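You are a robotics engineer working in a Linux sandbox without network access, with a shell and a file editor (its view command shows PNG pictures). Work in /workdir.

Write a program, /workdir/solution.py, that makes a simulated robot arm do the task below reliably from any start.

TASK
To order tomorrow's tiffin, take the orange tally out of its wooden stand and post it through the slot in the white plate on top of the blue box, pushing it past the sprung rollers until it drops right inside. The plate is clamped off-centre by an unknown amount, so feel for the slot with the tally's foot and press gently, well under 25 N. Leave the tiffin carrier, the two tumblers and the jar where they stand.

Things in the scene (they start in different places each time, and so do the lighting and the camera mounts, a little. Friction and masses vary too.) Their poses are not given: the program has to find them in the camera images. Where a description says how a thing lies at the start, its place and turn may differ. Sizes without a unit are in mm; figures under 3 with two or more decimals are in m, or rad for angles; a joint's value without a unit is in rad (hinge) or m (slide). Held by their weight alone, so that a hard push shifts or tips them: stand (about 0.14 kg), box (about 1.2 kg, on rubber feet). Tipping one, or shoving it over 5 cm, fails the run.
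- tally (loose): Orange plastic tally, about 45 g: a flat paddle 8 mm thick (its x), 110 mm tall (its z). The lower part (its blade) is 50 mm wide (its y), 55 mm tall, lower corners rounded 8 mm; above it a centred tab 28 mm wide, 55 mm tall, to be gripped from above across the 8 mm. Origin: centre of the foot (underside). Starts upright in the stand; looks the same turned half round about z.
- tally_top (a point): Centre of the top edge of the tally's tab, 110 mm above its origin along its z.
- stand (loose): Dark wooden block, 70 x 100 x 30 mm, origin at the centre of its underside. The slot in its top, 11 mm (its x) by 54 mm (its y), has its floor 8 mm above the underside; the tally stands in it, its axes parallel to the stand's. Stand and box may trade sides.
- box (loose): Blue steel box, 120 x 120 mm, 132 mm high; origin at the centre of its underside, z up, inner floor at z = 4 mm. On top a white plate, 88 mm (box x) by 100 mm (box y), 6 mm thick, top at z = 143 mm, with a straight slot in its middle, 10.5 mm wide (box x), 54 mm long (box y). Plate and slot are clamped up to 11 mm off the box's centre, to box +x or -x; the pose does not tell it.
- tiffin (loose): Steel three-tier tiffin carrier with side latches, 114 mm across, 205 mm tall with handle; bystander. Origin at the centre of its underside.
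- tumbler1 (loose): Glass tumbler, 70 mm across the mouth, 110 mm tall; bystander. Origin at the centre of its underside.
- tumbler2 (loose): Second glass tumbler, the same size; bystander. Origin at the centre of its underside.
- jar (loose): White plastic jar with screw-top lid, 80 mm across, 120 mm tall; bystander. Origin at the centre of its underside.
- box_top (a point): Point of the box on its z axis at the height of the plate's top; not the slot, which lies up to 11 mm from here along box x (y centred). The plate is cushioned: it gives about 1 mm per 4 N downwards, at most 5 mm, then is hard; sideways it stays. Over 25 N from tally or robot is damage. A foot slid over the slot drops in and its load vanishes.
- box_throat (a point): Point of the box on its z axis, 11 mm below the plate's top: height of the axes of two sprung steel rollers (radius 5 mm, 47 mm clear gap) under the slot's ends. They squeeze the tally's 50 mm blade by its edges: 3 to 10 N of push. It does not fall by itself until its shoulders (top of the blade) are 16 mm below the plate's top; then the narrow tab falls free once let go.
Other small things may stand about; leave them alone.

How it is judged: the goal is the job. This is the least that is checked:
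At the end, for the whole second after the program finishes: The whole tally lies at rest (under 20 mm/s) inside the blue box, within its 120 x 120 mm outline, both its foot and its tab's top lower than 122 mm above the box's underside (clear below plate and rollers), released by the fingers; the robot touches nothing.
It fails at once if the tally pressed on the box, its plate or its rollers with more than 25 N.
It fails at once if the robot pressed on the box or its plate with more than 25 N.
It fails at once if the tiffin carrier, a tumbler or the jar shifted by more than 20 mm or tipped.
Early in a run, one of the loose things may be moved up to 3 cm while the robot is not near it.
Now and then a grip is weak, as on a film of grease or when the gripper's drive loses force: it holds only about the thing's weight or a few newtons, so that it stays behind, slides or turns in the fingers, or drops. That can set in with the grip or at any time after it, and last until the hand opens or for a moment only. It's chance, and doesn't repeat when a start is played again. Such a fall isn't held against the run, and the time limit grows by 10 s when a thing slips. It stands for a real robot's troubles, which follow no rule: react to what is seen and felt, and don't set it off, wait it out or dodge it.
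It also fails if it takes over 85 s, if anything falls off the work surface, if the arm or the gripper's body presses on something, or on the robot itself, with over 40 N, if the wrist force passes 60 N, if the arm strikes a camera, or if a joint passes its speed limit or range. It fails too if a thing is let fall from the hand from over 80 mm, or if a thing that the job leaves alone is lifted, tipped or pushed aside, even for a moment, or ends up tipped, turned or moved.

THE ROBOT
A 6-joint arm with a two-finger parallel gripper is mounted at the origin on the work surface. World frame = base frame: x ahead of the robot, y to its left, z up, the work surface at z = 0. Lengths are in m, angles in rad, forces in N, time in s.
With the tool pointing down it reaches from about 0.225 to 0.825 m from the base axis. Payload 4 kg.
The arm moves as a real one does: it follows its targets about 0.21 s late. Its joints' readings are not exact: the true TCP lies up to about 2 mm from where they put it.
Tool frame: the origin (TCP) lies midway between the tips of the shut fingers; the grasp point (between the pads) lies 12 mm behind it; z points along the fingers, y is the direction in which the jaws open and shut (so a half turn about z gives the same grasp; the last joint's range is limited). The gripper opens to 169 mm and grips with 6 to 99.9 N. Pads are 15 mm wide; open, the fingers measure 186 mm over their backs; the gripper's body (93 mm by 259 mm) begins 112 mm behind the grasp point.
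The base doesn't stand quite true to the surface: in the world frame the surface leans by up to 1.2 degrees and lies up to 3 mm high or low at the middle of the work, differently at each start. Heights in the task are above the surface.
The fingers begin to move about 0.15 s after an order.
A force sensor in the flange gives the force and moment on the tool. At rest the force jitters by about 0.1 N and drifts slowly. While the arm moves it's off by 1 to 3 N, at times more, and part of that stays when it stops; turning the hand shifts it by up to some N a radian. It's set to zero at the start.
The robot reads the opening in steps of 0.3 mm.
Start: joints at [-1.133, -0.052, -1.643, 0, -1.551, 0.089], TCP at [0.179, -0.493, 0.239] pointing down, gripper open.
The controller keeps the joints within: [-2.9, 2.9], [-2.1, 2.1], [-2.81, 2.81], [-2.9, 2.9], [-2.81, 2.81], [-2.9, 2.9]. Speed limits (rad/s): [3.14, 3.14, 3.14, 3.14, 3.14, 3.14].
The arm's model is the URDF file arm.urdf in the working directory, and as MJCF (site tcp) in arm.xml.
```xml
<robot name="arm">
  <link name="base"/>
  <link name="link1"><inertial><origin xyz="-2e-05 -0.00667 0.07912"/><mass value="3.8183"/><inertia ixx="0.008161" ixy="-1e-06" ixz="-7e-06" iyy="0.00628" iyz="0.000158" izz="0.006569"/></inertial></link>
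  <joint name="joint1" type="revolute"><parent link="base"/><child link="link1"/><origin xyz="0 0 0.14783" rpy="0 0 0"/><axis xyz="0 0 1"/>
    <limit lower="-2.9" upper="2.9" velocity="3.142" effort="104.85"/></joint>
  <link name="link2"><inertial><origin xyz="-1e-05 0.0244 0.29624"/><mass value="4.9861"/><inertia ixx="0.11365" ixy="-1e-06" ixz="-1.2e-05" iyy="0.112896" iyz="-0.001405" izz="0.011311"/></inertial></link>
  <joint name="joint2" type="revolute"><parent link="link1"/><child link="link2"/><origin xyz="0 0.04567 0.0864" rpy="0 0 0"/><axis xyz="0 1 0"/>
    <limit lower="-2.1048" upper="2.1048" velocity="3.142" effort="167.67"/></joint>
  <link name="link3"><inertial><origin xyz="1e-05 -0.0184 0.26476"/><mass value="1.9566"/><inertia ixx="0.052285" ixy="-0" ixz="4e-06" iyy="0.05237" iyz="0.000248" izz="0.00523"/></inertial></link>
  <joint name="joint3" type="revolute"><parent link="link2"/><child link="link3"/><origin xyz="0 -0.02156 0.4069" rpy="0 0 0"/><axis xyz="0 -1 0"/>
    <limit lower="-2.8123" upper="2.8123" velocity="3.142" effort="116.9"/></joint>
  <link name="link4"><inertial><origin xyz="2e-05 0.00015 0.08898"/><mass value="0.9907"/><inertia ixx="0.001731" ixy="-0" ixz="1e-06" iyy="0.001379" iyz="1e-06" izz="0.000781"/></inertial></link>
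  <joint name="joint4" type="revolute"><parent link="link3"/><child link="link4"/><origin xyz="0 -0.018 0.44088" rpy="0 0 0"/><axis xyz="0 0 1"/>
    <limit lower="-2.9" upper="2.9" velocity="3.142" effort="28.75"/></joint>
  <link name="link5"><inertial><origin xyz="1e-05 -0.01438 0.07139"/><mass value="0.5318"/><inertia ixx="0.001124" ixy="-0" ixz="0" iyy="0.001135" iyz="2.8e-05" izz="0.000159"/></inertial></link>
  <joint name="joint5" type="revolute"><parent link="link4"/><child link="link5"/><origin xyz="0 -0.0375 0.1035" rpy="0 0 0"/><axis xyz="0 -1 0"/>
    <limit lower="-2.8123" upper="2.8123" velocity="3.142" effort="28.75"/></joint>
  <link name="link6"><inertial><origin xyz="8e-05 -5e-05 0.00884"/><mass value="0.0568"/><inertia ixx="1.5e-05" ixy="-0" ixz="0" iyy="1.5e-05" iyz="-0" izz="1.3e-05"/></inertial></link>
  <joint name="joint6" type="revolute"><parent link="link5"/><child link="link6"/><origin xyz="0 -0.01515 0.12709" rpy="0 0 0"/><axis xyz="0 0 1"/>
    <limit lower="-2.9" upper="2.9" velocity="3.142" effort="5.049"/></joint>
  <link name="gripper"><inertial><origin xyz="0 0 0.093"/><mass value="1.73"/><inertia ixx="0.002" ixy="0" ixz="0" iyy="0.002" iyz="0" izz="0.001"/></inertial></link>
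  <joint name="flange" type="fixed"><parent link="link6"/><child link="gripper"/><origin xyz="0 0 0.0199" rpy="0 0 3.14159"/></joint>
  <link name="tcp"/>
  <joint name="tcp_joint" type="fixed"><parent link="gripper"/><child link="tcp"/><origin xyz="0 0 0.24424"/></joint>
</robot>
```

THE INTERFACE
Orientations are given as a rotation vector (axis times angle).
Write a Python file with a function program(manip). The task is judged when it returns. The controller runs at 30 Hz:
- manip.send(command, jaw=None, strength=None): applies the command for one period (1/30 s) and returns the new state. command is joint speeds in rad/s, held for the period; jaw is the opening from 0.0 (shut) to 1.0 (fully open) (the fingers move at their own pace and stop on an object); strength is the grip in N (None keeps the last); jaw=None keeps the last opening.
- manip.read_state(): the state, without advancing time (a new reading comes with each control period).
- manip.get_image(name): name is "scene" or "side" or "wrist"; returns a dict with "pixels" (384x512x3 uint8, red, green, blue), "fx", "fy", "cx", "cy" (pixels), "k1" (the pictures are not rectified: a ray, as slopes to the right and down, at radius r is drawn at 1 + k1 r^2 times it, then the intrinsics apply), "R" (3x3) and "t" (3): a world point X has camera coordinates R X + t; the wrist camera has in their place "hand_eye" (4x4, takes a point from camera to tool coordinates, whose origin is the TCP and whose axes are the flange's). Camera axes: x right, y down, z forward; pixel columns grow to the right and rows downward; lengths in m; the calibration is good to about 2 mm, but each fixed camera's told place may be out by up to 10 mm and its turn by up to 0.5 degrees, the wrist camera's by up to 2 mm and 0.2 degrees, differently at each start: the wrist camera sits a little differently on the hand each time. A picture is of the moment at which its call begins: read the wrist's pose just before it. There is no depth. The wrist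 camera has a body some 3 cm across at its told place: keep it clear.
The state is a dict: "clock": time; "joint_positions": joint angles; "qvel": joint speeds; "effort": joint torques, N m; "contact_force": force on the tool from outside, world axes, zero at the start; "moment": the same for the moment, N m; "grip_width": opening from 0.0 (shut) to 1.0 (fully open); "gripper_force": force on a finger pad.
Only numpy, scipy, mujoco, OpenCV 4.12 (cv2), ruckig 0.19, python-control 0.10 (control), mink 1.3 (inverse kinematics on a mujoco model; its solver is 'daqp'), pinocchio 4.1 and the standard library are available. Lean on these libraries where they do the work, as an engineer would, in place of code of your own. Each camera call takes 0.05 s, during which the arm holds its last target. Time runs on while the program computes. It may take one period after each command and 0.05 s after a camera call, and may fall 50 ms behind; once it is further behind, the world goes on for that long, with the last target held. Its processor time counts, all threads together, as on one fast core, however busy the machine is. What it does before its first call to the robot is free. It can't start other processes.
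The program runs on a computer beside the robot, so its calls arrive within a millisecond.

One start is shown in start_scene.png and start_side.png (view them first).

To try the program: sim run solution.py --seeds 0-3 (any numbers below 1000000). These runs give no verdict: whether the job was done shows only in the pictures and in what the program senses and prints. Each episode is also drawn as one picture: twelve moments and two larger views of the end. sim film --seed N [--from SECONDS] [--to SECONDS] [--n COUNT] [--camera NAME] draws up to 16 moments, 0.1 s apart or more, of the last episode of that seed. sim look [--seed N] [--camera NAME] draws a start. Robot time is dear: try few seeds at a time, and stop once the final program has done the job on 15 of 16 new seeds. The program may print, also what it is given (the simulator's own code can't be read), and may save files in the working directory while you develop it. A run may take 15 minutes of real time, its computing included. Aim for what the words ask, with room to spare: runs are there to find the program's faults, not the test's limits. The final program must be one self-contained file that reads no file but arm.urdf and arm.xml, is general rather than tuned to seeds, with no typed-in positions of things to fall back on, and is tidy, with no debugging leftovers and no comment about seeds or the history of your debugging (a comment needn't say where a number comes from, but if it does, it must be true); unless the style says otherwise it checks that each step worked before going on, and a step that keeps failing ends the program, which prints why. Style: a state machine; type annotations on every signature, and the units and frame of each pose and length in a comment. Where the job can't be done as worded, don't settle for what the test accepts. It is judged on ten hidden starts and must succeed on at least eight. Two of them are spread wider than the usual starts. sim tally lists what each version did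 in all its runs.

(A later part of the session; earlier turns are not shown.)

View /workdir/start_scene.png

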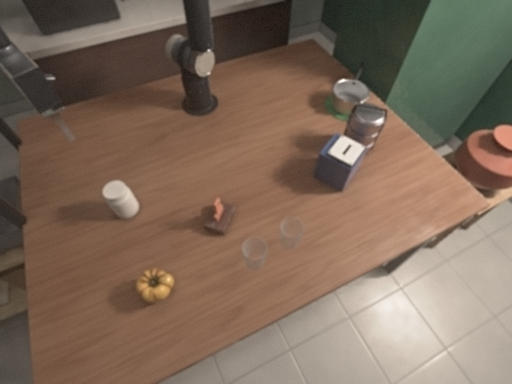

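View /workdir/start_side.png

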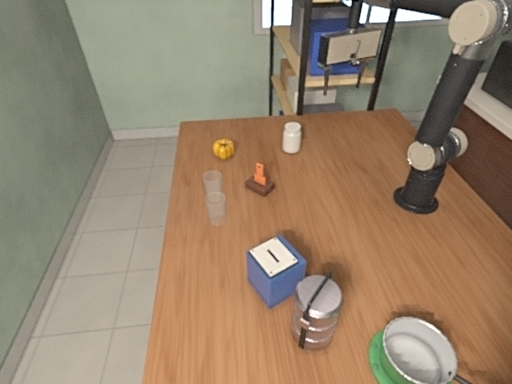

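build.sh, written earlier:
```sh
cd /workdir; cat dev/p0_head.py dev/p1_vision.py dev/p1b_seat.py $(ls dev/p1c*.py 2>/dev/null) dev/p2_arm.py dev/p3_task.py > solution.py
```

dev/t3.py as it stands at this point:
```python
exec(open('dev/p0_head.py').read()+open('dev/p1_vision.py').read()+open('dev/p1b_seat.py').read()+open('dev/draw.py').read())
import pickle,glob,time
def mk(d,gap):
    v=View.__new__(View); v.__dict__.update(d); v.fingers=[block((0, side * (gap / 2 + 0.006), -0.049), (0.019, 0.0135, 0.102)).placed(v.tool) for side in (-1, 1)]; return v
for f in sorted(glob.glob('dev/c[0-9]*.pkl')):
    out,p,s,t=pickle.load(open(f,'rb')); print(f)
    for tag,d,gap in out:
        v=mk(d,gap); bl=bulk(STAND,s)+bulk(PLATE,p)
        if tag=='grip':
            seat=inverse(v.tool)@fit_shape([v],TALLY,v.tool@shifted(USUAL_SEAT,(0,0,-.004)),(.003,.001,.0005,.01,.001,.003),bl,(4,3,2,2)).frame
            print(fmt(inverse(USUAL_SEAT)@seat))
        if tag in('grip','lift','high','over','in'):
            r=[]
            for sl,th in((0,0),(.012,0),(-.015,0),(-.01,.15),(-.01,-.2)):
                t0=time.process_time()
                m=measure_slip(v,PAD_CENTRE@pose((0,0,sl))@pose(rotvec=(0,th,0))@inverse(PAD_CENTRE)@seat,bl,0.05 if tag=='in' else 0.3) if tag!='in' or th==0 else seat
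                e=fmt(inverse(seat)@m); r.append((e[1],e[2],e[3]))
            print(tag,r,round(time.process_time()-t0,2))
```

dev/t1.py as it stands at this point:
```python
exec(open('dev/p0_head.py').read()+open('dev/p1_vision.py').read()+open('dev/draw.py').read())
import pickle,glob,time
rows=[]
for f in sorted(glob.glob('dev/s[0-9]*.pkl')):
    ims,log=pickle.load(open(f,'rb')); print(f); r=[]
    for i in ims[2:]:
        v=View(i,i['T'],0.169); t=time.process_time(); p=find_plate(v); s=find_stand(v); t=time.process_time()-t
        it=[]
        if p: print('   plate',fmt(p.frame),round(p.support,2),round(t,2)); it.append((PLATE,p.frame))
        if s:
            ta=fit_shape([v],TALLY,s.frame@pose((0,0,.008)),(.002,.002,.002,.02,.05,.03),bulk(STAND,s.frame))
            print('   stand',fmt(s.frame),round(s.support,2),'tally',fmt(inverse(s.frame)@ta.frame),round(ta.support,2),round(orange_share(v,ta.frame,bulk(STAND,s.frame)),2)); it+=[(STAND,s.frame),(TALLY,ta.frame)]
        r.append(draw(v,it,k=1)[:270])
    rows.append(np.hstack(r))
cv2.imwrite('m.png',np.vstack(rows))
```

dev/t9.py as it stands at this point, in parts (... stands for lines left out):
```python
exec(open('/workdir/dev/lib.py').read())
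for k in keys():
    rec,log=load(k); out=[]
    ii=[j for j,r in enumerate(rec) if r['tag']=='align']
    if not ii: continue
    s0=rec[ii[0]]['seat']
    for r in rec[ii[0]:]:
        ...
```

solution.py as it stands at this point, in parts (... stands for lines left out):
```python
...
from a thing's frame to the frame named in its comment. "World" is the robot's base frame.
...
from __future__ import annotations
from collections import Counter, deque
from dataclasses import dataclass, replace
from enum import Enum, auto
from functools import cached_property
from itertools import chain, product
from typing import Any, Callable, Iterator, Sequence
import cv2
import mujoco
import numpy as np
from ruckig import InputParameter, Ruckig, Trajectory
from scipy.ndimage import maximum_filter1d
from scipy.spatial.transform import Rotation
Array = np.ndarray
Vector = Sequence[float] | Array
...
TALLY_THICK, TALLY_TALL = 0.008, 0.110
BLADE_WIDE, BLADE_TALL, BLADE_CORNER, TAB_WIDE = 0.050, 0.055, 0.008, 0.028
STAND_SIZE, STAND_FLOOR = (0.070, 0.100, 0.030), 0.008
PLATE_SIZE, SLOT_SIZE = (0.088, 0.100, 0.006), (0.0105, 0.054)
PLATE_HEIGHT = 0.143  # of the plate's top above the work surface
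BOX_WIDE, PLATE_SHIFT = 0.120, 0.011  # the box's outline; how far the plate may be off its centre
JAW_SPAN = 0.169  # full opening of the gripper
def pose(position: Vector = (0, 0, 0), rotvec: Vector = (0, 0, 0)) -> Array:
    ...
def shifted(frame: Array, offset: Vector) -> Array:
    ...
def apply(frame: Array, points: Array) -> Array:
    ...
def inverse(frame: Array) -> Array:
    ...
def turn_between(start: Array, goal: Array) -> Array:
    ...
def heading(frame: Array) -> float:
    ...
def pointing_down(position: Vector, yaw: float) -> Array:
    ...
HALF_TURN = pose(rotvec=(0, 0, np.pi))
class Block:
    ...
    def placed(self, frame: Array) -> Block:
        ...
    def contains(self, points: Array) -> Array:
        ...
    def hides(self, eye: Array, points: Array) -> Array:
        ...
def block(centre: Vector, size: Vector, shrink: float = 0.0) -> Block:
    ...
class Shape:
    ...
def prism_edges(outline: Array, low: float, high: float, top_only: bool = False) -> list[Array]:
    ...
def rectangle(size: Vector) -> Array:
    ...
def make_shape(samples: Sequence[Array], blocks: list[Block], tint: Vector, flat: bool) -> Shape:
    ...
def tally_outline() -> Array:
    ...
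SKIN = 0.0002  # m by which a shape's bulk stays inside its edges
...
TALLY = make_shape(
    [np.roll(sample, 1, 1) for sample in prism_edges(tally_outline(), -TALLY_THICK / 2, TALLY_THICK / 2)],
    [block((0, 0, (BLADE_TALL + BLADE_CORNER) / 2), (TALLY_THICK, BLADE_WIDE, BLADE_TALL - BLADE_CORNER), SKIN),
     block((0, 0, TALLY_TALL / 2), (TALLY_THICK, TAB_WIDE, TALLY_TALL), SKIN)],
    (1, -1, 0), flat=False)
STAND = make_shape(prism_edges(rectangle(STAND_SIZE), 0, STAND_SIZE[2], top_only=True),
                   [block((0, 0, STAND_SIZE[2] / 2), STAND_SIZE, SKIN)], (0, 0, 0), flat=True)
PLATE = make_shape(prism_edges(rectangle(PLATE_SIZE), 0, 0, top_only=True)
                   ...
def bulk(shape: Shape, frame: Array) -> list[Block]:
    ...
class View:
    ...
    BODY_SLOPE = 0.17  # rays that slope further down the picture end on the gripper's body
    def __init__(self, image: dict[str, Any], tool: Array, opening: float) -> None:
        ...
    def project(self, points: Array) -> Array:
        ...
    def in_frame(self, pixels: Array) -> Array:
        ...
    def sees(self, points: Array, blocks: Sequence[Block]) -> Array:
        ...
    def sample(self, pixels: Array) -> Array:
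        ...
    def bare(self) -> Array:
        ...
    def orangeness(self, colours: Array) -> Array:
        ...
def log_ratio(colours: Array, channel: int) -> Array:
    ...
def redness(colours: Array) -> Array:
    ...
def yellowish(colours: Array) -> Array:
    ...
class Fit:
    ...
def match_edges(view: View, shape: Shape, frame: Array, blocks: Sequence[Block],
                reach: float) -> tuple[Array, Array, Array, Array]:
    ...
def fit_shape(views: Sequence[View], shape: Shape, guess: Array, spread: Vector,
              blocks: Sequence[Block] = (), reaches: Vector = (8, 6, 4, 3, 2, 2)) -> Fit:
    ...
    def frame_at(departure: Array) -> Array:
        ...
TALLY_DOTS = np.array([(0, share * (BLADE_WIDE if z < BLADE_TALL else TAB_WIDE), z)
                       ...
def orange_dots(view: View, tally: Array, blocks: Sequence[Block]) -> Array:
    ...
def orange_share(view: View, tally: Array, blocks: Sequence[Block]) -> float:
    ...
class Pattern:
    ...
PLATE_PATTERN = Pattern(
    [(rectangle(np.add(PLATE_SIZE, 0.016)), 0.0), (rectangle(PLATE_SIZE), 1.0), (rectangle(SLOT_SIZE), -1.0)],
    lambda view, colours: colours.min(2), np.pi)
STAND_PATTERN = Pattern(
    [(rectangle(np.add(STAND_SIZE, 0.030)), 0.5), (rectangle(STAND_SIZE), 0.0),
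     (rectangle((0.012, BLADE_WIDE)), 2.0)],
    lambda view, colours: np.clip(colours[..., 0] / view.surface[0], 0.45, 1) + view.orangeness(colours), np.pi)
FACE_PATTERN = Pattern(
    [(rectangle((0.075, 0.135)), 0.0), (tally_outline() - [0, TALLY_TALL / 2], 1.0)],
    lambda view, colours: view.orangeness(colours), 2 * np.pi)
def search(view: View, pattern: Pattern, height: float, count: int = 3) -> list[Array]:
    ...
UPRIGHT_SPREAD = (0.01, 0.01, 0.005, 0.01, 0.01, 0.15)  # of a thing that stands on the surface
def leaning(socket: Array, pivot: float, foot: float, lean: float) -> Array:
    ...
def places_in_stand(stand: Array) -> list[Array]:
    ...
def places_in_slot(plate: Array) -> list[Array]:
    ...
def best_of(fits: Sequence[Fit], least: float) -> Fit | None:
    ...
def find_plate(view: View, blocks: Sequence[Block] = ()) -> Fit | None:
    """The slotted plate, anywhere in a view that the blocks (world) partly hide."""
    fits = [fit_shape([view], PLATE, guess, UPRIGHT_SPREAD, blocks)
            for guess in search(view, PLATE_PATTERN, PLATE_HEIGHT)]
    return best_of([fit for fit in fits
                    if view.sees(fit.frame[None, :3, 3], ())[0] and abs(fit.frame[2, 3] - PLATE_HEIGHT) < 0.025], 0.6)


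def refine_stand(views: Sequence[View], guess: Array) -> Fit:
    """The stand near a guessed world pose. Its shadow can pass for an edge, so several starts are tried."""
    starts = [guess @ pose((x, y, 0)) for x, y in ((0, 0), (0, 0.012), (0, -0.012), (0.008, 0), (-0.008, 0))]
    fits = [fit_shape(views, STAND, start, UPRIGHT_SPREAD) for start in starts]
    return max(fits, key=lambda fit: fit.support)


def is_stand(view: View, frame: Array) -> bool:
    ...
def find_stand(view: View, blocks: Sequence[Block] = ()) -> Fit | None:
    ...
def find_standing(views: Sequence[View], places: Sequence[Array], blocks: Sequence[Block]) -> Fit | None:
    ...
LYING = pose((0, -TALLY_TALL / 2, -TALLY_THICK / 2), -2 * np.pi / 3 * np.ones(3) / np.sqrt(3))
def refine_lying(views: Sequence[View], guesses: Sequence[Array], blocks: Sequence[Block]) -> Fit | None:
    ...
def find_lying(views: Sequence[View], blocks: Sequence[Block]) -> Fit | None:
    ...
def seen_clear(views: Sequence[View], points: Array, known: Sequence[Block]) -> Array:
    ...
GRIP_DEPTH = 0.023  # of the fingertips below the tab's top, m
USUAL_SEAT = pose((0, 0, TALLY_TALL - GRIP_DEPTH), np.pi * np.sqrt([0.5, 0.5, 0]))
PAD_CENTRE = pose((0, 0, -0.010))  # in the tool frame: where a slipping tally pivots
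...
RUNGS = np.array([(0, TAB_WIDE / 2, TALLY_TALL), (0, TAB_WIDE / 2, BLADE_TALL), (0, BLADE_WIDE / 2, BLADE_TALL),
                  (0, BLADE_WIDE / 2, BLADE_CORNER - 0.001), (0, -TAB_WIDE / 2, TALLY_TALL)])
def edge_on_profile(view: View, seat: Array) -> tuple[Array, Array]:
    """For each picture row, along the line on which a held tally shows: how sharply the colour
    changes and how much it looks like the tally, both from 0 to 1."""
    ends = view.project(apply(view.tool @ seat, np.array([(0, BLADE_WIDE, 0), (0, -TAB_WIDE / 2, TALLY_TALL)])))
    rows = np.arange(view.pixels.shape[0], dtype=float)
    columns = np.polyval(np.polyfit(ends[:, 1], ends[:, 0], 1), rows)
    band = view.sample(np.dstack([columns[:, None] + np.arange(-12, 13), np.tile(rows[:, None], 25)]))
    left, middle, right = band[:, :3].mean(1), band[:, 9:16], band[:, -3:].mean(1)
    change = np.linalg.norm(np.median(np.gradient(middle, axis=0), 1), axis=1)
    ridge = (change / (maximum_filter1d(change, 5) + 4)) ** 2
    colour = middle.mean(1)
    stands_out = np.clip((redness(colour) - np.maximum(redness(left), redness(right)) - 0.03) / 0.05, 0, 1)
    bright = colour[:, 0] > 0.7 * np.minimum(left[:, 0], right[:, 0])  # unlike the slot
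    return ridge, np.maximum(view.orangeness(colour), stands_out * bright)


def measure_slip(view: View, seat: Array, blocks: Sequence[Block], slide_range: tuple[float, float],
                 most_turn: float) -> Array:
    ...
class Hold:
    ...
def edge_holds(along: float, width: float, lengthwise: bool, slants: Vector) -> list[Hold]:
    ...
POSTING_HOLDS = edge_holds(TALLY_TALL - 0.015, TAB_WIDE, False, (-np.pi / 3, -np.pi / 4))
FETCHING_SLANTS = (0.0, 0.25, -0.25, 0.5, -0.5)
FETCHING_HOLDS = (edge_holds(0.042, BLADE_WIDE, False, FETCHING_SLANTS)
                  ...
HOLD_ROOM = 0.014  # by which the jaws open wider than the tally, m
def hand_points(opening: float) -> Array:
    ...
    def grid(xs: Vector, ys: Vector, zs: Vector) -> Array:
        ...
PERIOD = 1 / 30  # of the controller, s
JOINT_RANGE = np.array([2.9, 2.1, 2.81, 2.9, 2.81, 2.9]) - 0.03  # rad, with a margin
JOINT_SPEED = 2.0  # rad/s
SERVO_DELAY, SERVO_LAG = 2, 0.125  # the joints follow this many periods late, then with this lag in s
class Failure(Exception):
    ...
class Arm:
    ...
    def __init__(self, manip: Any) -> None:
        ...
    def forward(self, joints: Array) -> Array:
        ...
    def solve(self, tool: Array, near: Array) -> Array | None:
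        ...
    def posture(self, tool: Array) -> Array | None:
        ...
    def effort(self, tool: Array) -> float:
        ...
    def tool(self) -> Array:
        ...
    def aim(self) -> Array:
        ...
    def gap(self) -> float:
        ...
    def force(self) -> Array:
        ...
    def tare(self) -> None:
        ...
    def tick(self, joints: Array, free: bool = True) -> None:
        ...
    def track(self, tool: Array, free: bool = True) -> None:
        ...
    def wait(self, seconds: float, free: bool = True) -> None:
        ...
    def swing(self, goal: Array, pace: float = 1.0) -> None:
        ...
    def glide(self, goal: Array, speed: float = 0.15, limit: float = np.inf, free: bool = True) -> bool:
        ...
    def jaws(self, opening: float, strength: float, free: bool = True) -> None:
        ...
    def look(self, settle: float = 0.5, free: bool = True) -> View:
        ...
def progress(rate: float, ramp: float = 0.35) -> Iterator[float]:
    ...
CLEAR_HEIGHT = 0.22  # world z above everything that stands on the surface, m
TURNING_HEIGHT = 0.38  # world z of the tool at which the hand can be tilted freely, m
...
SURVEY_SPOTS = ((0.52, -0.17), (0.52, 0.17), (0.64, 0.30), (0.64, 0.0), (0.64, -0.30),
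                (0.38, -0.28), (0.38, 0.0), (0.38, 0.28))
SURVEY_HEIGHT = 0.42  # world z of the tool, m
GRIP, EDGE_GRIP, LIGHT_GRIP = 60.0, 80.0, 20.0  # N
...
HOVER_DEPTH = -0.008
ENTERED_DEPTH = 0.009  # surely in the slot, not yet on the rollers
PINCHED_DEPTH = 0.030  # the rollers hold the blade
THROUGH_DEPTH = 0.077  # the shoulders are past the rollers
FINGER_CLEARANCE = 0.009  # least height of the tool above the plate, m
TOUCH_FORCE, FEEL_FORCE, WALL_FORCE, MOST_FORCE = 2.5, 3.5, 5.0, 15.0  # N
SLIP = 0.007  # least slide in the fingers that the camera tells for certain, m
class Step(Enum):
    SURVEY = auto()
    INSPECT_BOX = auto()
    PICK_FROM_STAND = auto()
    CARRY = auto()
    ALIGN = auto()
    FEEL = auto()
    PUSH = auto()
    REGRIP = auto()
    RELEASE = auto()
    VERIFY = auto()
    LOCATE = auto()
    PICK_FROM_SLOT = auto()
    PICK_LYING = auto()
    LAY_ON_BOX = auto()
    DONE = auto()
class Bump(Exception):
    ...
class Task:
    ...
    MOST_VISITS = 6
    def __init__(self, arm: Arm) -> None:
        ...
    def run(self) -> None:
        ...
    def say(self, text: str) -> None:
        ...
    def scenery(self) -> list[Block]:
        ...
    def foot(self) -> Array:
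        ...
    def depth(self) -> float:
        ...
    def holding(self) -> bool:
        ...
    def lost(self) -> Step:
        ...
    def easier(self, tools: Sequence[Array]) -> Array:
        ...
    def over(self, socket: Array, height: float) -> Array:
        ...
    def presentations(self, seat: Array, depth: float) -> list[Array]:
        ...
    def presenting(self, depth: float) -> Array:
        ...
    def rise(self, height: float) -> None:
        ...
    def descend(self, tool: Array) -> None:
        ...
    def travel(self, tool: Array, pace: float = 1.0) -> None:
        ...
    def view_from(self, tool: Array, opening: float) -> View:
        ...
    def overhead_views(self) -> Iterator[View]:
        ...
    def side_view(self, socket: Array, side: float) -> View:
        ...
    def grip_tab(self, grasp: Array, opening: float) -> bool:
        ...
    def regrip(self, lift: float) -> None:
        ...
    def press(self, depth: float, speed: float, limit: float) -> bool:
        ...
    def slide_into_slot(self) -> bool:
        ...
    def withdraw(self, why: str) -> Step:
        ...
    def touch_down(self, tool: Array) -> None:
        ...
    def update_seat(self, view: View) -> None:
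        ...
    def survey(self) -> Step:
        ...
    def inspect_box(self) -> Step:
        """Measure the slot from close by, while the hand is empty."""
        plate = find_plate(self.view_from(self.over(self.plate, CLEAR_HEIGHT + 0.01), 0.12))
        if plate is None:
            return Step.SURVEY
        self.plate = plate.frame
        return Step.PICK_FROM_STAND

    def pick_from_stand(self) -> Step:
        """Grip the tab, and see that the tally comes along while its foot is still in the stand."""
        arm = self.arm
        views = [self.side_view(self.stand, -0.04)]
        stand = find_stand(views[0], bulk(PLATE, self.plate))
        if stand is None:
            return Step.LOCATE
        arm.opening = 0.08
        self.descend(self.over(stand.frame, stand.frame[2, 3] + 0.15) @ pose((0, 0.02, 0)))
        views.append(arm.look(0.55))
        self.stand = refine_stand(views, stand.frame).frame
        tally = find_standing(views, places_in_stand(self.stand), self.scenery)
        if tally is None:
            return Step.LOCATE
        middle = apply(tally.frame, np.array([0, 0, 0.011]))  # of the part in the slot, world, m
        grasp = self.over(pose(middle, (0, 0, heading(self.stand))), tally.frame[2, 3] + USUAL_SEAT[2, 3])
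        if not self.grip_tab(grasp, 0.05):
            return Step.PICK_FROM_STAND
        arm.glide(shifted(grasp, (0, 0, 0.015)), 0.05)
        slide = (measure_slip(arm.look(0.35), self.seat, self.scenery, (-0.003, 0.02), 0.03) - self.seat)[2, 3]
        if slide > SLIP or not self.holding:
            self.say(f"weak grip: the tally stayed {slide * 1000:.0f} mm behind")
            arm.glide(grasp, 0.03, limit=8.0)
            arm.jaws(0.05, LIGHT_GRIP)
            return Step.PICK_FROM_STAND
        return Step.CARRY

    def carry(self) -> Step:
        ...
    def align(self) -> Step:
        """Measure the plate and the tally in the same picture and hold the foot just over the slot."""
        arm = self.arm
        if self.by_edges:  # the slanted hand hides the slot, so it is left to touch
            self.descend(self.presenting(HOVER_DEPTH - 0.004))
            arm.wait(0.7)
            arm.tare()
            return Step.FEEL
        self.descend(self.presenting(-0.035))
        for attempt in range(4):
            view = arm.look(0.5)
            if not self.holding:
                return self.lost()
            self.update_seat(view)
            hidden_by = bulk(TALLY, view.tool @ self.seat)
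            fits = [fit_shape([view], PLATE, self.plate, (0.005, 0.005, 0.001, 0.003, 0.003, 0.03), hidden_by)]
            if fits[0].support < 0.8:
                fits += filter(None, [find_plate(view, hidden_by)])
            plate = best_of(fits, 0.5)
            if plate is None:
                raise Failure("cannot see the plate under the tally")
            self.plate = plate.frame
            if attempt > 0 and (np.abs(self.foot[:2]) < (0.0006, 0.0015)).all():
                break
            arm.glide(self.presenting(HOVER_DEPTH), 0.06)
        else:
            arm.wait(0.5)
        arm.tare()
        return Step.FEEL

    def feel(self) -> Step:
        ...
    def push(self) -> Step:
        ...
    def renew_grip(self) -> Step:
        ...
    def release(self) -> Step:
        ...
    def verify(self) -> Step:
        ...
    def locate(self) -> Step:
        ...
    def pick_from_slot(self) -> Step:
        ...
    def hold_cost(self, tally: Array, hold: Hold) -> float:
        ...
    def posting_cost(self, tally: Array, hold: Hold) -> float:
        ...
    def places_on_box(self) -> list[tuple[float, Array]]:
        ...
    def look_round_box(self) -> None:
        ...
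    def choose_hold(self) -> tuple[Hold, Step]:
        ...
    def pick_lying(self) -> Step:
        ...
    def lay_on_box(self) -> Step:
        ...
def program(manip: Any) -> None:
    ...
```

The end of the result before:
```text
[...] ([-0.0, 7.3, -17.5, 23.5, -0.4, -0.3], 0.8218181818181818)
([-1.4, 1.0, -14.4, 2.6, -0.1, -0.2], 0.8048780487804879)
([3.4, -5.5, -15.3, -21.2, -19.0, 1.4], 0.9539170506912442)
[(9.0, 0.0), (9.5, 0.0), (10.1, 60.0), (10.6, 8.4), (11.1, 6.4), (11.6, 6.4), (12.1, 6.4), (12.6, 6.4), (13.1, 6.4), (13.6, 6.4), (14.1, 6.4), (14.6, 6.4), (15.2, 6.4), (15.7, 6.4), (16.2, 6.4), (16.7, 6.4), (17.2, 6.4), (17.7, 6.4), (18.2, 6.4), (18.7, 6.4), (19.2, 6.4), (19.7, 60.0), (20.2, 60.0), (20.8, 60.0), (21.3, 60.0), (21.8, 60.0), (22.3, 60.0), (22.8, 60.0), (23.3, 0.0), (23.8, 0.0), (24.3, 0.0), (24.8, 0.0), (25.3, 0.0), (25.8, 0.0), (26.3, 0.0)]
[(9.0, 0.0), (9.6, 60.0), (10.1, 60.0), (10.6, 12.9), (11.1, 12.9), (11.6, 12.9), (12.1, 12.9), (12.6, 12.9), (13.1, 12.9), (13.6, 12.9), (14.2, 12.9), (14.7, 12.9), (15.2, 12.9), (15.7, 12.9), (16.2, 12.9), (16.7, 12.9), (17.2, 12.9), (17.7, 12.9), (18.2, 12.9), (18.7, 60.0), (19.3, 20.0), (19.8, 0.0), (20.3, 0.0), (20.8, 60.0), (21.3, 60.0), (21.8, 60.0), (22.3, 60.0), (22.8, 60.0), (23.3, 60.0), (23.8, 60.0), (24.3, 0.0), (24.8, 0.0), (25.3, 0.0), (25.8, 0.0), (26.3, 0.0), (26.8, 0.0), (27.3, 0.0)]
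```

```bash
cd /workdir; python3 - <<'E'
s=open('dev/p1b_seat.py').read()
s=s.replace("""    bright = colour[:, 0] > 0.7 * np.minimum(left[:, 0], right[:, 0])  # unlike the slot
    return ridge, np.maximum(view.orangeness(colour), stands_out * bright)""",
"""    dark = colour[:, 0] < 0.7 * np.minimum(left[:, 0], right[:, 0])  # as the slot is
    orange = view.orangeness(colour)
    return ridge, np.where(dark, 2 * orange - 1, np.maximum(orange, stands_out))""").replace("""    changes and how much it looks like the tally, both from 0 to 1.""","""    changes (0 to 1) and how much it looks like the tally (-1 to 1).""")
open('dev/p1b_seat.py','w').write(s)
s=open('dev/p1_vision.py').read()
s=s.replace('''def refine_stand(''','''def refind_plate(view: View, plate: Array, blocks: Sequence[Block]) -> Fit | None:
    """The plate that was at a world pose and may have been slid since, partly hidden by blocks (world)."""
    guesses = [plate]
    if found := find_plate(view, blocks):
        guesses.append(shifted(found.frame, (0, 0, plate[2, 3] - found.frame[2, 3])))
    return best_of([fit_shape([view], PLATE, guess, (0.005, 0.005, 0.001, 0.003, 0.003, 0.03), blocks)
                    for guess in guesses], 0.5)


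def refine_stand(''')
open('dev/p1_vision.py','w').write(s)
s=open('dev/p3_task.py').read()
a=s.index("            hidden_by = bulk"); b=s.index("            if plate is None:\n                raise Failure(\"cannot see the plate under")
s=s[:a]+"            plate = refind_plate(view, self.plate, bulk(TALLY, view.tool @ self.seat))\n"+s[b:]
s=s.replace("""        if slide > SLIP or not self.holding:
            self.say(f"weak grip: the tally stayed {slide * 1000:.0f} mm behind")
""","""        if slide > SLIP or not self.holding or arm.state["gripper_force"] < GRIP / 2:
            self.say(f"weak grip: {arm.state['gripper_force']:.0f} N, the tally stayed {slide * 1000:.0f} mm behind")
""")
open('dev/p3_task.py','w').write(s)
E
sh dev/build.sh; cat > dev/t9.py <<'E'
exec(open('/workdir/dev/lib.py').read())
for k in keys():
    rec,log=load(k); out=[]
    ii=[j for j,r in enumerate(rec) if r['tag']=='align']
    if not ii or k=='29279_0': continue
    s0=rec[ii[0]]['seat']
    for r in rec[ii[0]:]:
        if r['tag']=='align': m=measure_slip(mk(r),s0,(),(-.005,.025),.3); out.append(((m-s0)[[0,2],3]*1000).round().astype(int).tolist())
        elif r['tag']=='push':
            m=measure_slip(mk(r),s0,bulk(PLATE,r['plate']),(-.032,.003),.04); out.append(('p',round((m-s0)[2,3]*1000))); break
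        else: break
    r=rec[ii[0]]; v=mk(r); bl=bulk(TALLY,v.tool@s0); ref=rec[ii[0]+1]['plate']; e=[]
    for d in ((0,0),(.03,0),(0,.03),(0,-.011),(0,.011),(.02,-.02)):
        f=refind_plate(v,r['plate']@pose((*d,0)),bl); e.append(f and round(float(np.linalg.norm((f.frame-ref)[:2,3]))*1000,1))
    print(k,out,e,round(f.support,2))
E
OMP_NUM_THREADS=1 python3 dev/t9.py; cat solution.py | awk 'length>120' 
```

```bash
cd /workdir; sed -n '/^# -* task/,$p' solution.py
```

```text
26987_0 [[0, -1], [1, 4], ('p', -1)] [0.0, 0.0, 0.0, 0.0, 0.0, 0.0] 0.99
28749_0 [[0, -4], [0, -4], ('p', -2)] [0.0, 0.0, 0.0, 0.0, 0.0, 0.0] 0.95
31845_0 [[0, 0], [0, 0], ('p', -2)] [0.0, 0.0, 0.0, 0.0, 0.0, 0.0] 0.94
33561_0 [[0, -1], [0, -2], ('p', -4)] [0.0, 0.0, 0.0, 0.0, 0.0, 0.0] 1.0
29309_0 [[1, -4], [1, -4], ('p', -5)] [0.0, 0.0, 0.0, 0.0, 0.0, 0.0] 0.97
30758_0 [[-1, 3], [-1, 2], ('p', 2)] [0.0, 0.0, 0.0, 0.0, 0.0, 0.0] 0.97
31686_0 [[0, 0], [0, 0], ('p', 1)] [0.0, 0.0, 0.0, 0.0, 0.0, 0.0] 1.0
28691_0 [[4, 11], [4, 11], ('p', -3)] [0.0, 0.0, 0.0, 0.0, 0.0, 0.0] 0.92
29869_0 [[0, -1], [0, -2]] [0.0, 0.0, 0.0, 0.0, 0.0, 0.0] 0.94
28691_1 [[-12, 8], [-13, 9], [-12, 9], ('p', 0)] [0.0, 0.0, 0.0, 0.0, 0.0, 0.0] 1.0
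29869_1 [[0, 0], [0, 0]] [0.0, 0.0, 0.0, 0.0, 0.0, 0.0] 0.93
31065_0 [[-1, 1], [0, 2]] [0.0, 0.0, 0.0, 0.0, 0.0, 0.0] 1.0
29869_2 [[0, 0], [0, 0]] [0.0, 0.0, 0.0, 0.0, 0.0, 0.0] 0.93
29844_0 [[0, 0], [0, 0]] [0.0, 0.0, 0.0, 0.0, 0.0, 0.0] 0.97
32729_0 [[1, -4], [1, -4], ('p', -4)] [0.0, 0.0, 0.0, 0.0, 0.0, 0.0] 0.96
30612_0 [[0, 1], [0, 1], ('p', 0)] [0.0, 0.0, 0.0, 0.0, 0.0, 0.0] 0.94
25022_0 [[-8, 1], [-8, 0], ('p', -3)] [0.0, 0.0, 0.0, 0.0, 0.0, 0.0] 0.94
27381_0 [[0, -5], [0, -5], ('p', -5)] [0.0, 0.0, 0.0, 0.0, 0.0, 0.0] 0.99
31071_0 [[1, -3], [1, -3], ('p', -10)] [0.0, 0.0, 0.0, 0.0, 0.0, 0.0] 1.0
29384_0 [[0, 2], [0, 2], ('p', 2)] [0.0, 0.0, 0.0, 0.0, 0.0, 0.0] 0.94
30279_0 [[0, -1], [0, 0], ('p', 0)] [0.0, 0.0, 0.0, 0.0, 0.0, 0.0] 0.94
29492_0 [[0, -2], [0, -2], [0, -2], [0, 0], ('p', 0)] [0.0, 0.0, 0.0, 0.0, 0.0, 0.0] 0.94
25259_0 [[0, -1], [0, -1], ('p', -1)] [0.0, 0.0, 0.0, 0.0, 0.0, 0.0] 0.94
26045_0 [[1, 1], [0, 1], ('p', 2)] [0.0, 0.0, 0.0, 0.0, 0.0, 0.0] 0.94
31936_0 [[0, 1], [0, 1], ('p', 1)] [0.0, 0.0, 0.0, 0.0, 0.0, 0.0] 0.93
27218_0 [[-1, 0], [-1, 0], ('p', 1)] [0.0, 0.0, 0.0, 0.0, 0.0, 0.0] 0.96
    return [leaning(stand, (STAND_FLOOR + STAND_SIZE[2]) / 2, STAND_FLOOR, lean) for lean in np.linspace(-0.12, 0.12, 5)]
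```

```text
# -------------------------------------------------------------------------------------- task

CLEAR_HEIGHT = 0.22  # world z above everything that stands on the surface, m
TURNING_HEIGHT = 0.38  # world z of the tool at which the hand can be tilted freely, m
# World (x, y) of the tool for the overhead pictures that sweep the arm's working area, m.
SURVEY_SPOTS = ((0.52, -0.17), (0.52, 0.17), (0.64, 0.30), (0.64, 0.0), (0.64, -0.30),
                (0.38, -0.28), (0.38, 0.0), (0.38, 0.28))
SURVEY_HEIGHT = 0.42  # world z of the tool, m
GRIP, EDGE_GRIP, LIGHT_GRIP = 60.0, 80.0, 20.0  # N
# Depths of the tally's foot below the plate's top, m.
HOVER_DEPTH = -0.008
ENTERED_DEPTH = 0.009  # surely in the slot, not yet on the rollers
PINCHED_DEPTH = 0.030  # the rollers hold the blade
THROUGH_DEPTH = 0.077  # the shoulders are past the rollers
FINGER_CLEARANCE = 0.009  # least height of the tool above the plate, m
TOUCH_FORCE, FEEL_FORCE, WALL_FORCE, MOST_FORCE = 2.5, 3.5, 5.0, 15.0  # N
SLIP = 0.007  # least slide in the fingers that the camera tells for certain, m


class Step(Enum):
    SURVEY = auto()
    INSPECT_BOX = auto()
    PICK_FROM_STAND = auto()
    CARRY = auto()
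    ALIGN = auto()
    FEEL = auto()
    PUSH = auto()
    REGRIP = auto()
    RELEASE = auto()
    VERIFY = auto()
    LOCATE = auto()
    PICK_FROM_SLOT = auto()
    PICK_LYING = auto()
    LAY_ON_BOX = auto()
    DONE = auto()


class Bump(Exception):
    """An unexpected contact; the step is tried again."""


class Task:
    """The state machine. Each step checks its own result and returns the step to take next."""
    MOST_VISITS = 6

    def __init__(self, arm: Arm) -> None:
        self.arm = arm
        self.plate, self.stand = np.eye(4), np.eye(4)  # world poses
        self.fallen = np.eye(4)  # world pose of the tally where it was last seen lying
        self.seat = USUAL_SEAT  # the held tally's pose in the tool frame
        self.by_edges = False  # whether the pads hold the tally's edges instead of its faces
        self.pressed = False  # whether the foot has been pressed on something since the seat was measured
        self.views: list[View] = []  # pictures from above, which show where there is room for the hand

    def run(self) -> None:
        handlers: dict[Step, Callable[[], Step]] = {
            Step.SURVEY: self.survey, Step.INSPECT_BOX: self.inspect_box,
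            Step.PICK_FROM_STAND: self.pick_from_stand, Step.CARRY: self.carry, Step.ALIGN: self.align,
            Step.FEEL: self.feel, Step.PUSH: self.push, Step.REGRIP: self.renew_grip,
            Step.RELEASE: self.release, Step.VERIFY: self.verify,
            Step.LOCATE: self.locate, Step.PICK_FROM_SLOT: self.pick_from_slot,
            Step.PICK_LYING: self.pick_lying, Step.LAY_ON_BOX: self.lay_on_box}
        visits: Counter[Step] = Counter()
        step = Step.SURVEY
        while step is not Step.DONE:
            visits[step] += 1
            if visits[step] > self.MOST_VISITS:
                raise Failure(f"step {step.name} keeps failing")
            self.say(step.name)
            try:
                step = handlers[step]()
            except Bump:
                self.say("the hand met something unexpected and drew back")

    # ---- what is known

    def say(self, text: str) -> None:
        print(f"{self.arm.state['clock']:5.1f} s  {text}")

    @property
    def scenery(self) -> list[Block]:
        return bulk(STAND, self.stand) + bulk(PLATE, self.plate)

    @property
    def foot(self) -> Array:
        """Place of the held tally's foot in the plate's frame, m."""
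        return (inverse(self.plate) @ self.arm.tool @ self.seat)[:3, 3]

    @property
    def depth(self) -> float:
        """Of the held tally's foot below the plate's top, m."""
        return -float(self.foot[2])

    @property
    def holding(self) -> bool:
        return self.arm.gap > TALLY_THICK / 2

    def lost(self) -> Step:
        self.say("the tally is out of the fingers")
        return Step.LOCATE

    # ---- poses of the tool, all in the world

    def easier(self, tools: Sequence[Array]) -> Array:
        best = min(tools, key=self.arm.effort)
        if np.isinf(self.arm.effort(best)):
            raise Failure("the place is out of the arm's reach")
        return best

    def over(self, socket: Array, height: float) -> Array:
        """At a world height (m), jaws across the slot of the stand or plate."""
        return self.easier([pointing_down((*socket[:2, 3], height), heading(socket) + side * np.pi / 2)
                            for side in (1, -1)])

    def presentations(self, seat: Array, depth: float) -> list[Array]:
        """Both ways of putting the foot of a tally with this seat at a depth (m) in the slot."""
        return [self.plate @ turn @ pose((0, 0, -depth)) @ inverse(seat) for turn in (np.eye(4), HALF_TURN)]

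    def presenting(self, depth: float) -> Array:
        """The way of presenting the held tally that is nearer to how the hand is turned now."""
        return min(self.presentations(self.seat, depth),
                   key=lambda tool: np.linalg.norm(turn_between(self.arm.aim, tool)))

    # ---- small moves

    def rise(self, height: float) -> None:
        """Lift the tool straight up to a world height (m), if it is lower."""
        if height > self.arm.aim[2, 3] + 0.002:
            self.arm.glide(shifted(self.arm.aim, (0, 0, height - self.arm.aim[2, 3])), 0.2)

    def descend(self, tool: Array) -> None:
        """Go straight to a world pose of the tool through space that is believed to be empty."""
        if not self.arm.glide(tool, 0.14, limit=10.0):
            self.arm.glide(shifted(self.arm.aim, (0, 0, 0.03)), 0.1, free=False)
            raise Bump()

    def travel(self, tool: Array, pace: float = 1.0) -> None:
        """Go to a world pose of the tool over the top of everything, higher if the hand is tilted."""
        tilted = max(self.arm.aim[2, 2], tool[2, 2]) > -0.95
        self.rise(TURNING_HEIGHT if tilted else CLEAR_HEIGHT)
        if tilted:
            self.arm.swing(shifted(tool, (0, 0, max(TURNING_HEIGHT - tool[2, 3], 0))), pace)
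            self.arm.glide(tool, 0.2)
        else:
            self.arm.swing(tool, pace)

    def view_from(self, tool: Array, opening: float) -> View:
        """A picture from a world pose of the tool, with the jaws at an opening (m)."""
        self.rise(CLEAR_HEIGHT)
        self.arm.opening = opening
        self.travel(tool)
        self.views.append(self.arm.look(0.55))
        return self.views[-1]

    def overhead_views(self) -> Iterator[View]:
        for x, y in SURVEY_SPOTS:
            yield self.view_from(pointing_down((x, y, SURVEY_HEIGHT), 0.0), JAW_SPAN)

    def side_view(self, socket: Array, side: float) -> View:
        """A picture of the stand or plate from far enough aside (m) to show a standing tally's face."""
        height = max(CLEAR_HEIGHT, socket[2, 3] + TALLY_TALL + 0.01)
        return self.view_from(self.over(socket, height) @ pose((0, side, 0)), 0.12)

    def grip_tab(self, grasp: Array, opening: float) -> bool:
        """Come down with the jaws at an opening (m) to a world pose of the tool and close on the tab."""
        arm = self.arm
        arm.opening = opening
        self.descend(grasp @ pose((0, 0, -GRIP_DEPTH - 0.015)))
        arm.wait(0.2)
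        if not arm.glide(grasp, 0.06, limit=8.0):
            self.say("the fingers met something on the way down")
            return False
        arm.wait(0.3)
        arm.tare()
        arm.jaws(0.0, GRIP, free=False)
        if abs(arm.gap - TALLY_THICK) > 0.003:
            self.say("the fingers did not close on the tab")
            arm.jaws(opening, LIGHT_GRIP)
            return False
        view = arm.look(0.0, free=False)
        gripped = fit_shape([view], TALLY, view.tool @ USUAL_SEAT, (0.003, 0.001, 0.0005, 0.01, 0.002, 0.003),
                            self.scenery, (4, 3, 2, 2))
        self.seat, self.by_edges, self.pressed = inverse(view.tool) @ gripped.frame, False, False
        return True

    def regrip(self, lift: float) -> None:
        """Take a fresh hold, in place or higher (m), with the fingers kept close to the tally."""
        arm = self.arm
        arm.opening = TALLY_THICK + 0.007
        arm.wait(0.3, free=False)
        if lift > 0:
            arm.glide(shifted(arm.aim, self.plate[:3, 2] * lift), 0.06, free=False)
            arm.wait(0.35, free=False)
        arm.jaws(0.0, GRIP, free=False)

    def press(self, depth: float, speed: float, limit: float) -> bool:
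        """Lower the foot to a depth (m) at up to a speed (m/s), giving way to sideways forces.
        Stops, and returns False, if the load passes a limit (N) or the tally is lost."""
        arm, up = self.arm, self.plate[:3, 2]
        tool = arm.aim
        togo, rate = depth + (inverse(self.plate) @ tool @ self.seat)[2, 3], 0.0  # m, m/s
        self.pressed = True
        while togo > 1e-5:
            load = arm.force @ up
            sideways = arm.force - load * up
            if load > limit or np.linalg.norm(sideways) > MOST_FORCE or not self.holding:
                arm.track(shifted(tool, up * rate * 0.17), free=False)  # takes back the servo's lead
                arm.wait(0.2, free=False)
                return False
            rate = min(rate + 0.003, speed * np.clip(1.3 - load / 12, 0.25, 1), togo / PERIOD)
            give = 0.0004 * sideways * max(0, 1 - 2.0 / (np.linalg.norm(sideways) + 1e-9))  # m/s
            tool = shifted(tool, (give - rate * up) * PERIOD)
            togo -= rate * PERIOD
            arm.track(tool, free=self.depth < -0.003)
        return True

    def slide_into_slot(self) -> bool:
        """Slide the lightly loaded foot to and fro across the slot, ever wider, until it drops in."""
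        arm, across, up = self.arm, self.plate[:3, 0], self.plate[:3, 2]
        tool, loaded = arm.aim, False
        offset, stride = 0.0, 0.005 * PERIOD  # along the plate's x: m, m per period
        for goal in (0.0, 0.004, -0.004, 0.009, -0.009, 0.014, -0.014):
            for _ in range(round(abs(goal - offset) / stride) + 6):
                load = arm.force @ up
                loaded |= load > TOUCH_FORCE
                dropped = loaded and load < 1.0
                if dropped or self.depth > ENTERED_DEPTH or abs(arm.force @ across) > WALL_FORCE + load / 2:
                    arm.track(shifted(tool, across * ((arm.tool - tool)[:3, 3] @ across)), free=False)
                    return True
                if not self.holding:
                    return False
                step = np.clip(goal - offset, -stride, stride) * loaded
                offset += step
                tool = shifted(tool, step * across + up * 0.0006 * (load - FEEL_FORCE) * PERIOD)
                arm.track(tool, free=False)
        return False

    def withdraw(self, why: str) -> Step:
        """Lift the tally off the plate or out of the slot, to aim again."""
        if not self.holding:
            return self.lost()
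        self.say(why)
        along = (self.arm.aim @ self.seat)[:3, 2]
        self.arm.glide(shifted(self.arm.aim, along * (self.depth + 0.025)), 0.04, free=False)
        return Step.ALIGN

    def touch_down(self, tool: Array) -> None:
        """Move slowly to a world pose of the tool; on touching something, ease off until unloaded."""
        arm = self.arm
        arm.wait(0.45)
        arm.tare()
        if not arm.glide(tool, 0.012, limit=3.0):
            for _ in range(20):
                arm.track(shifted(arm.aim, (0, 0, 0.0002)), free=False)
                if arm.force[2] < 2.0:
                    break
        arm.wait(0.1, free=False)

    def update_seat(self, view: View) -> None:
        """Take over the seat seen in a view, if it differs by more than the camera's scatter."""
        seat = measure_slip(view, self.seat, (), (-0.025 if self.pressed else -0.005, 0.025), 0.3)
        sideways, _, outwards = (seat - self.seat)[:3, 3]
        if abs(sideways) > 0.0025 or abs(outwards) > SLIP:
            self.say(f"weak grip: the foot has moved {sideways * 1000:.0f} mm sideways, {outwards * 1000:.0f} mm out")
            self.seat = seat
        self.pressed = False

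    # ---- the usual steps

    def survey(self) -> Step:
        """Find the box and the stand from high above."""
        plate, stand = None, None
        for view in self.overhead_views():
            plate, stand = plate or find_plate(view), stand or find_stand(view)
            if plate and stand:
                self.plate, self.stand = plate.frame, stand.frame
                return Step.INSPECT_BOX
        raise Failure(f"cannot see the {'stand with the tally' if plate else 'box'}")

    def inspect_box(self) -> Step:
        """Measure the slot from close by, while the hand is empty."""
        plate = find_plate(self.view_from(self.over(self.plate, CLEAR_HEIGHT + 0.01), 0.12))
        if plate is None:
            return Step.SURVEY
        self.plate = plate.frame
        return Step.PICK_FROM_STAND

    def pick_from_stand(self) -> Step:
        """Grip the tab, and see that the tally comes along while its foot is still in the stand."""
        arm = self.arm
        views = [self.side_view(self.stand, -0.04)]
        stand = find_stand(views[0], bulk(PLATE, self.plate))
        if stand is None:
            return Step.LOCATE
        arm.opening = 0.08
        self.descend(self.over(stand.frame, stand.frame[2, 3] + 0.15) @ pose((0, 0.02, 0)))
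        views.append(arm.look(0.55))
        self.stand = refine_stand(views, stand.frame).frame
        tally = find_standing(views, places_in_stand(self.stand), self.scenery)
        if tally is None:
            return Step.LOCATE
        middle = apply(tally.frame, np.array([0, 0, 0.011]))  # of the part in the slot, world, m
        grasp = self.over(pose(middle, (0, 0, heading(self.stand))), tally.frame[2, 3] + USUAL_SEAT[2, 3])
        if not self.grip_tab(grasp, 0.05):
            return Step.PICK_FROM_STAND
        arm.glide(shifted(grasp, (0, 0, 0.015)), 0.05)
        slide = (measure_slip(arm.look(0.35), self.seat, self.scenery, (-0.003, 0.02), 0.03) - self.seat)[2, 3]
        if slide > SLIP or not self.holding or arm.state["gripper_force"] < GRIP / 2:
            self.say(f"weak grip: {arm.state['gripper_force']:.0f} N, the tally stayed {slide * 1000:.0f} mm behind")
            arm.glide(grasp, 0.03, limit=8.0)
            arm.jaws(0.05, LIGHT_GRIP)
            return Step.PICK_FROM_STAND
        return Step.CARRY

    def carry(self) -> Step:
        """Bring the tally upright over the box."""
        self.rise(CLEAR_HEIGHT + self.seat[2, 3])
        if self.holding:
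            self.travel(self.easier(self.presentations(self.seat, PLATE_HEIGHT - CLEAR_HEIGHT)), 0.7)
        return Step.ALIGN if self.holding else self.lost()

    def align(self) -> Step:
        """Measure the plate and the tally in the same picture and hold the foot just over the slot."""
        arm = self.arm
        if self.by_edges:  # the slanted hand hides the slot, so it is left to touch
            self.descend(self.presenting(HOVER_DEPTH - 0.004))
            arm.wait(0.7)
            arm.tare()
            return Step.FEEL
        self.descend(self.presenting(-0.035))
        for attempt in range(4):
            view = arm.look(0.5)
            if not self.holding:
                return self.lost()
            self.update_seat(view)
            plate = refind_plate(view, self.plate, bulk(TALLY, view.tool @ self.seat))
            if plate is None:
                raise Failure("cannot see the plate under the tally")
            self.plate = plate.frame
            if attempt > 0 and (np.abs(self.foot[:2]) < (0.0006, 0.0015)).all():
                break
            arm.glide(self.presenting(HOVER_DEPTH), 0.06)
        else:
            arm.wait(0.5)
        arm.tare()
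        return Step.FEEL

    def feel(self) -> Step:
        """Lower the foot gently; if it lands on the plate, find the slot by touch."""
        for _ in range(2):
            if self.press(ENTERED_DEPTH, 0.009, TOUCH_FORCE) or self.depth > ENTERED_DEPTH - 0.002:
                return Step.PUSH
            if not self.holding:
                break
            self.say("the foot is on the plate: feeling for the slot")
            if not self.slide_into_slot():
                break
            if self.press(ENTERED_DEPTH, 0.006, 11.0):
                return Step.PUSH
        return self.withdraw("the foot did not find the slot")

    def push(self) -> Step:
        """Push the blade past the rollers, checking part way that it goes down with the hand."""
        if self.depth < PINCHED_DEPTH - 0.005:
            if not self.press(PINCHED_DEPTH, 0.014, MOST_FORCE):
                return self.withdraw("the tally is blocked")
            if not self.by_edges:
                view = self.arm.look(0.35, free=False)
                slide = (self.seat - measure_slip(view, self.seat, self.scenery, (-0.032, 0.003), 0.04))[2, 3]
                if slide > SLIP:
                    self.say(f"weak grip: the fingers slid {slide * 1000:.0f} mm down the tab")
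                    self.seat = self.seat @ pose((0, 0, slide))
                    return Step.REGRIP
        reach = inverse(self.seat)[2, 3]  # from the foot up to the tool, m
        if not self.press(min(THROUGH_DEPTH, reach - FINGER_CLEARANCE), 0.022, MOST_FORCE):
            return self.withdraw("the tally is blocked")
        return Step.RELEASE

    def renew_grip(self) -> Step:
        """Open and close on a tally that slid in the fingers, and see whether it tipped meanwhile."""
        self.regrip(0.0)
        if not self.holding:
            return self.lost()
        seat = measure_slip(self.arm.look(0.0, free=False), self.seat, self.scenery, (-0.01, 0.01), 0.45)
        if self.depth < PINCHED_DEPTH - 0.008 and np.linalg.norm(turn_between(self.seat, seat)) > 0.1:
            self.seat = seat
            return self.withdraw("the tally has tipped on the rollers")
        return Step.FEEL

    def release(self) -> Step:
        """Let go, then close the fingers again to feel whether the tab has gone."""
        arm = self.arm
        arm.wait(0.3, free=False)
        arm.jaws(arm.gap + 0.010, LIGHT_GRIP, free=False)
        arm.wait(0.4, free=False)
        arm.jaws(0.0, LIGHT_GRIP, free=False)
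        if not self.holding:
            return Step.VERIFY
        self.say("the rollers still hold the tally")
        if self.by_edges:
            arm.jaws(arm.gap + 0.020, LIGHT_GRIP, free=False)
            return Step.PICK_FROM_SLOT
        self.regrip(0.020)
        return Step.PUSH if self.holding else self.lost()

    def verify(self) -> Step:
        """Draw back and see that nothing orange stands in the slot or lies on the plate."""
        views = [self.side_view(self.plate, side) for side in (0.05, -0.05)]
        if find_standing(views, places_in_slot(self.plate), self.scenery):
            return Step.PICK_FROM_SLOT
        lying = find_lying(views, self.scenery)
        return Step.LOCATE if lying and lying.frame[2, 3] > self.plate[2, 3] - 0.01 else Step.DONE

    # ---- after a drop

    def locate(self) -> Step:
        """Look for the tally: first at the stand or box, whichever is nearer, then everywhere."""
        self.rise(CLEAR_HEIGHT)
        sockets = sorted((self.stand, self.plate), key=lambda near: np.linalg.norm((near - self.arm.aim)[:2, 3]))
        near_views = (self.view_from(self.over(socket, TURNING_HEIGHT) @ pose((0, 0.07, 0)), JAW_SPAN)
                      for socket in sockets)
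        for view in chain(near_views, self.overhead_views()):
            if find_standing([view], places_in_slot(self.plate), self.scenery):
                return Step.PICK_FROM_SLOT
            if lying := find_lying([view], self.scenery):
                self.fallen = lying.frame
                self.look_round_box()
                return Step.PICK_LYING
            stand = find_stand(view, bulk(PLATE, self.plate))
            if stand and find_standing([view], places_in_stand(stand.frame), bulk(STAND, stand.frame)):
                self.stand = stand.frame
                return Step.PICK_FROM_STAND
        raise Failure("cannot see the tally standing or lying flat anywhere")

    def pick_from_slot(self) -> Step:
        """Grip the tab of a tally that is caught in the slot. Closing the jaws undoes any lean;
        if it has tipped edgeways it is drawn out and aimed afresh."""
        views = [self.side_view(self.plate, side) for side in (-0.05, 0.05)]
        tally = find_standing(views, places_in_slot(self.plate), self.scenery)
        if tally is None:
            return Step.LOCATE
        _, _, axis, foot = (inverse(self.plate) @ tally.frame)[:3].T  # in the plate's frame; foot in m
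        tip = -np.arctan2(axis[1], axis[2])  # edgeways, rad
        righted = self.plate @ pose((0, *foot[1:]), (tip, 0, 0))
        grasp = self.easier([righted @ turn @ inverse(USUAL_SEAT) for turn in (np.eye(4), HALF_TURN)])
        self.arm.opening = 0.2 * abs(axis[0]) + 0.035
        self.arm.swing(shifted(grasp, (0, 0, self.arm.aim[2, 3] - grasp[2, 3])))
        if not self.grip_tab(grasp, self.arm.opening):
            return Step.PICK_FROM_SLOT
        if abs(tip) < 0.05 or self.depth > PINCHED_DEPTH - 0.008:
            return Step.PUSH
        return self.withdraw("the tally has tipped on the rollers")

    def hold_cost(self, tally: Array, hold: Hold) -> float:
        """How awkward a hold on a lying tally (world pose) is; infinite if the hand has no room."""
        tool = tally @ hold.tool
        points = apply(tool, hand_points(hold.width + HOLD_ROOM))
        box = block((0, 0, -PLATE_HEIGHT / 2), (BOX_WIDE + 2 * PLATE_SHIFT + 0.006, BOX_WIDE + 0.006, PLATE_HEIGHT))
        known = [box.placed(self.plate), *bulk(STAND, self.stand)]
        if any(part.contains(points).any() for part in known):
            return np.inf
        low = points[points[:, 2] < CLEAR_HEIGHT - 0.01]
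        margins = [Block(part.frame, part.half + 0.012) for part in known]
        doubtful = np.count_nonzero(~seen_clear(self.views, low, margins))
        if doubtful > 6:
            return np.inf
        above = shifted(tool, (0, 0, TURNING_HEIGHT - tool[2, 3]))
        return doubtful + self.arm.effort(tool) + self.arm.effort(above)

    def posting_cost(self, tally: Array, hold: Hold) -> float:
        """The same, counting also the reach to the slot with the tally so held."""
        seat = inverse(hold.tool)
        return self.hold_cost(tally, hold) + min(
            self.arm.effort(low) + self.arm.effort(shifted(low, (0, 0, TURNING_HEIGHT - low[2, 3])))
            for low in self.presentations(seat, THROUGH_DEPTH))

    def places_on_box(self) -> list[tuple[float, Array]]:
        """World poses of the tally lying on the plate that allow a posting hold, with its cost."""
        places = [self.plate @ pose((0, 0, TALLY_THICK), (0, 0, yaw)) @ pose((0, 0.02, 0)) @ LYING
                  for yaw in np.arange(0, 2 * np.pi, np.pi / 6)]
        costs = [min(self.posting_cost(place, hold) for hold in POSTING_HOLDS) for place in places]
        return [(cost, place) for cost, place in zip(costs, places) if np.isfinite(cost)]

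    def look_round_box(self) -> None:
        """Take more pictures until there is seen to be room for a posting hold."""
        yaws = [-np.pi / 2, 0.0]
        while not self.places_on_box():
            if not yaws:
                raise Failure("there is no room round the box to stand the fallen tally up")
            above = pointing_down((*self.plate[:2, 3], SURVEY_HEIGHT), yaws.pop())
            self.view_from(above @ pose((-0.06, 0, 0)), JAW_SPAN)

    def choose_hold(self) -> tuple[Hold, Step]:
        """The hold to take on the fallen tally, and the step that follows it."""
        if self.fallen[2, 3] > self.plate[2, 3] - 0.02:
            cost, index = min((self.posting_cost(self.fallen, hold), i) for i, hold in enumerate(POSTING_HOLDS))
            if np.isfinite(cost):
                return POSTING_HOLDS[index], Step.CARRY
        # Upright fingers near the middle of the tally hold it best.
        cost, index = min((self.hold_cost(self.fallen, hold) + 20 * (1 + hold.tool[0, 2])
                           + 40 * abs(hold.tool[2, 3] - 0.045) + 60 * hold.width, i)
                          for i, hold in enumerate(FETCHING_HOLDS))
        if np.isinf(cost):
            raise Failure("the fallen tally lies where the hand has no room")
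        return FETCHING_HOLDS[index], Step.LAY_ON_BOX

    def pick_lying(self) -> Step:
        """Pinch the fallen tally by its edges, with the fingertips just off whatever it lies on."""
        arm = self.arm
        middle = apply(self.fallen, np.array([0, 0, TALLY_TALL / 2]))  # world, m
        above = pointing_down((*middle[:2], max(CLEAR_HEIGHT, middle[2] + 0.1)), np.arctan2(middle[1], middle[0]))
        views = [self.view_from(above @ pose((x, y, 0)), JAW_SPAN) for x, y in ((0.02, 0.05), (-0.08, -0.05))]
        tally = find_lying(views, self.scenery) or find_lying(views[::-1], self.scenery)
        if tally is None:
            return Step.LOCATE
        self.fallen = tally.frame
        hold, after = self.choose_hold()
        grasp = self.fallen @ hold.tool
        arm.opening = hold.width + HOLD_ROOM
        self.travel(shifted(grasp, (0, 0, max(CLEAR_HEIGHT - grasp[2, 3], 0))))
        self.descend(shifted(grasp, (0, 0, 0.013)))
        self.touch_down(shifted(grasp, (0, 0, -0.008)))
        arm.jaws(0.0, EDGE_GRIP, free=False)
        if abs(arm.gap - hold.width) > 0.004:
            self.say("the fingers did not close on the tally's edges")
            arm.glide(shifted(arm.aim, (0, 0, 0.008)), 0.05, free=False)
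            arm.jaws(hold.width + HOLD_ROOM, LIGHT_GRIP)
            return Step.PICK_LYING
        # The closing jaws have drawn the tally into line with them.
        sunk = apply(inverse(grasp), arm.tool[:3, 3]) * (1, 0, 1)
        self.seat, self.by_edges = pose(-sunk) @ inverse(hold.tool), True
        arm.glide(shifted(arm.aim, (0, 0, 0.02)), 0.05)
        return after if self.holding else self.lost()

    def lay_on_box(self) -> Step:
        """Lay the fetched tally on the plate, turned so that the posting hold is easy to take."""
        arm = self.arm
        self.rise(CLEAR_HEIGHT + 0.02)
        if not self.holding:
            return self.lost()
        options = [(cost + arm.effort(place @ inverse(self.seat)), place) for cost, place in self.places_on_box()]
        cost, self.fallen = min(options, key=lambda option: option[0], default=(np.inf, self.fallen))
        if np.isinf(cost):
            raise Failure("cannot lay the tally on the box in a way that allows a posting hold")
        tool = self.fallen @ inverse(self.seat)
        self.travel(shifted(tool, (0, 0, CLEAR_HEIGHT + 0.02 - tool[2, 3])), 0.8)
        self.descend(shifted(tool, (0, 0, 0.012)))
        if not self.holding:
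            return self.lost()
        self.touch_down(shifted(tool, (0, 0, -0.006)))
        arm.jaws(arm.gap + HOLD_ROOM, LIGHT_GRIP, free=False)
        return Step.PICK_LYING


def program(manip: Any) -> None:
    cv2.setNumThreads(1)
    try:
        Task(Arm(manip)).run()
        print("The tally is in the box.")
    except Failure as failure:
        print(f"Stopped: {failure}.")
```

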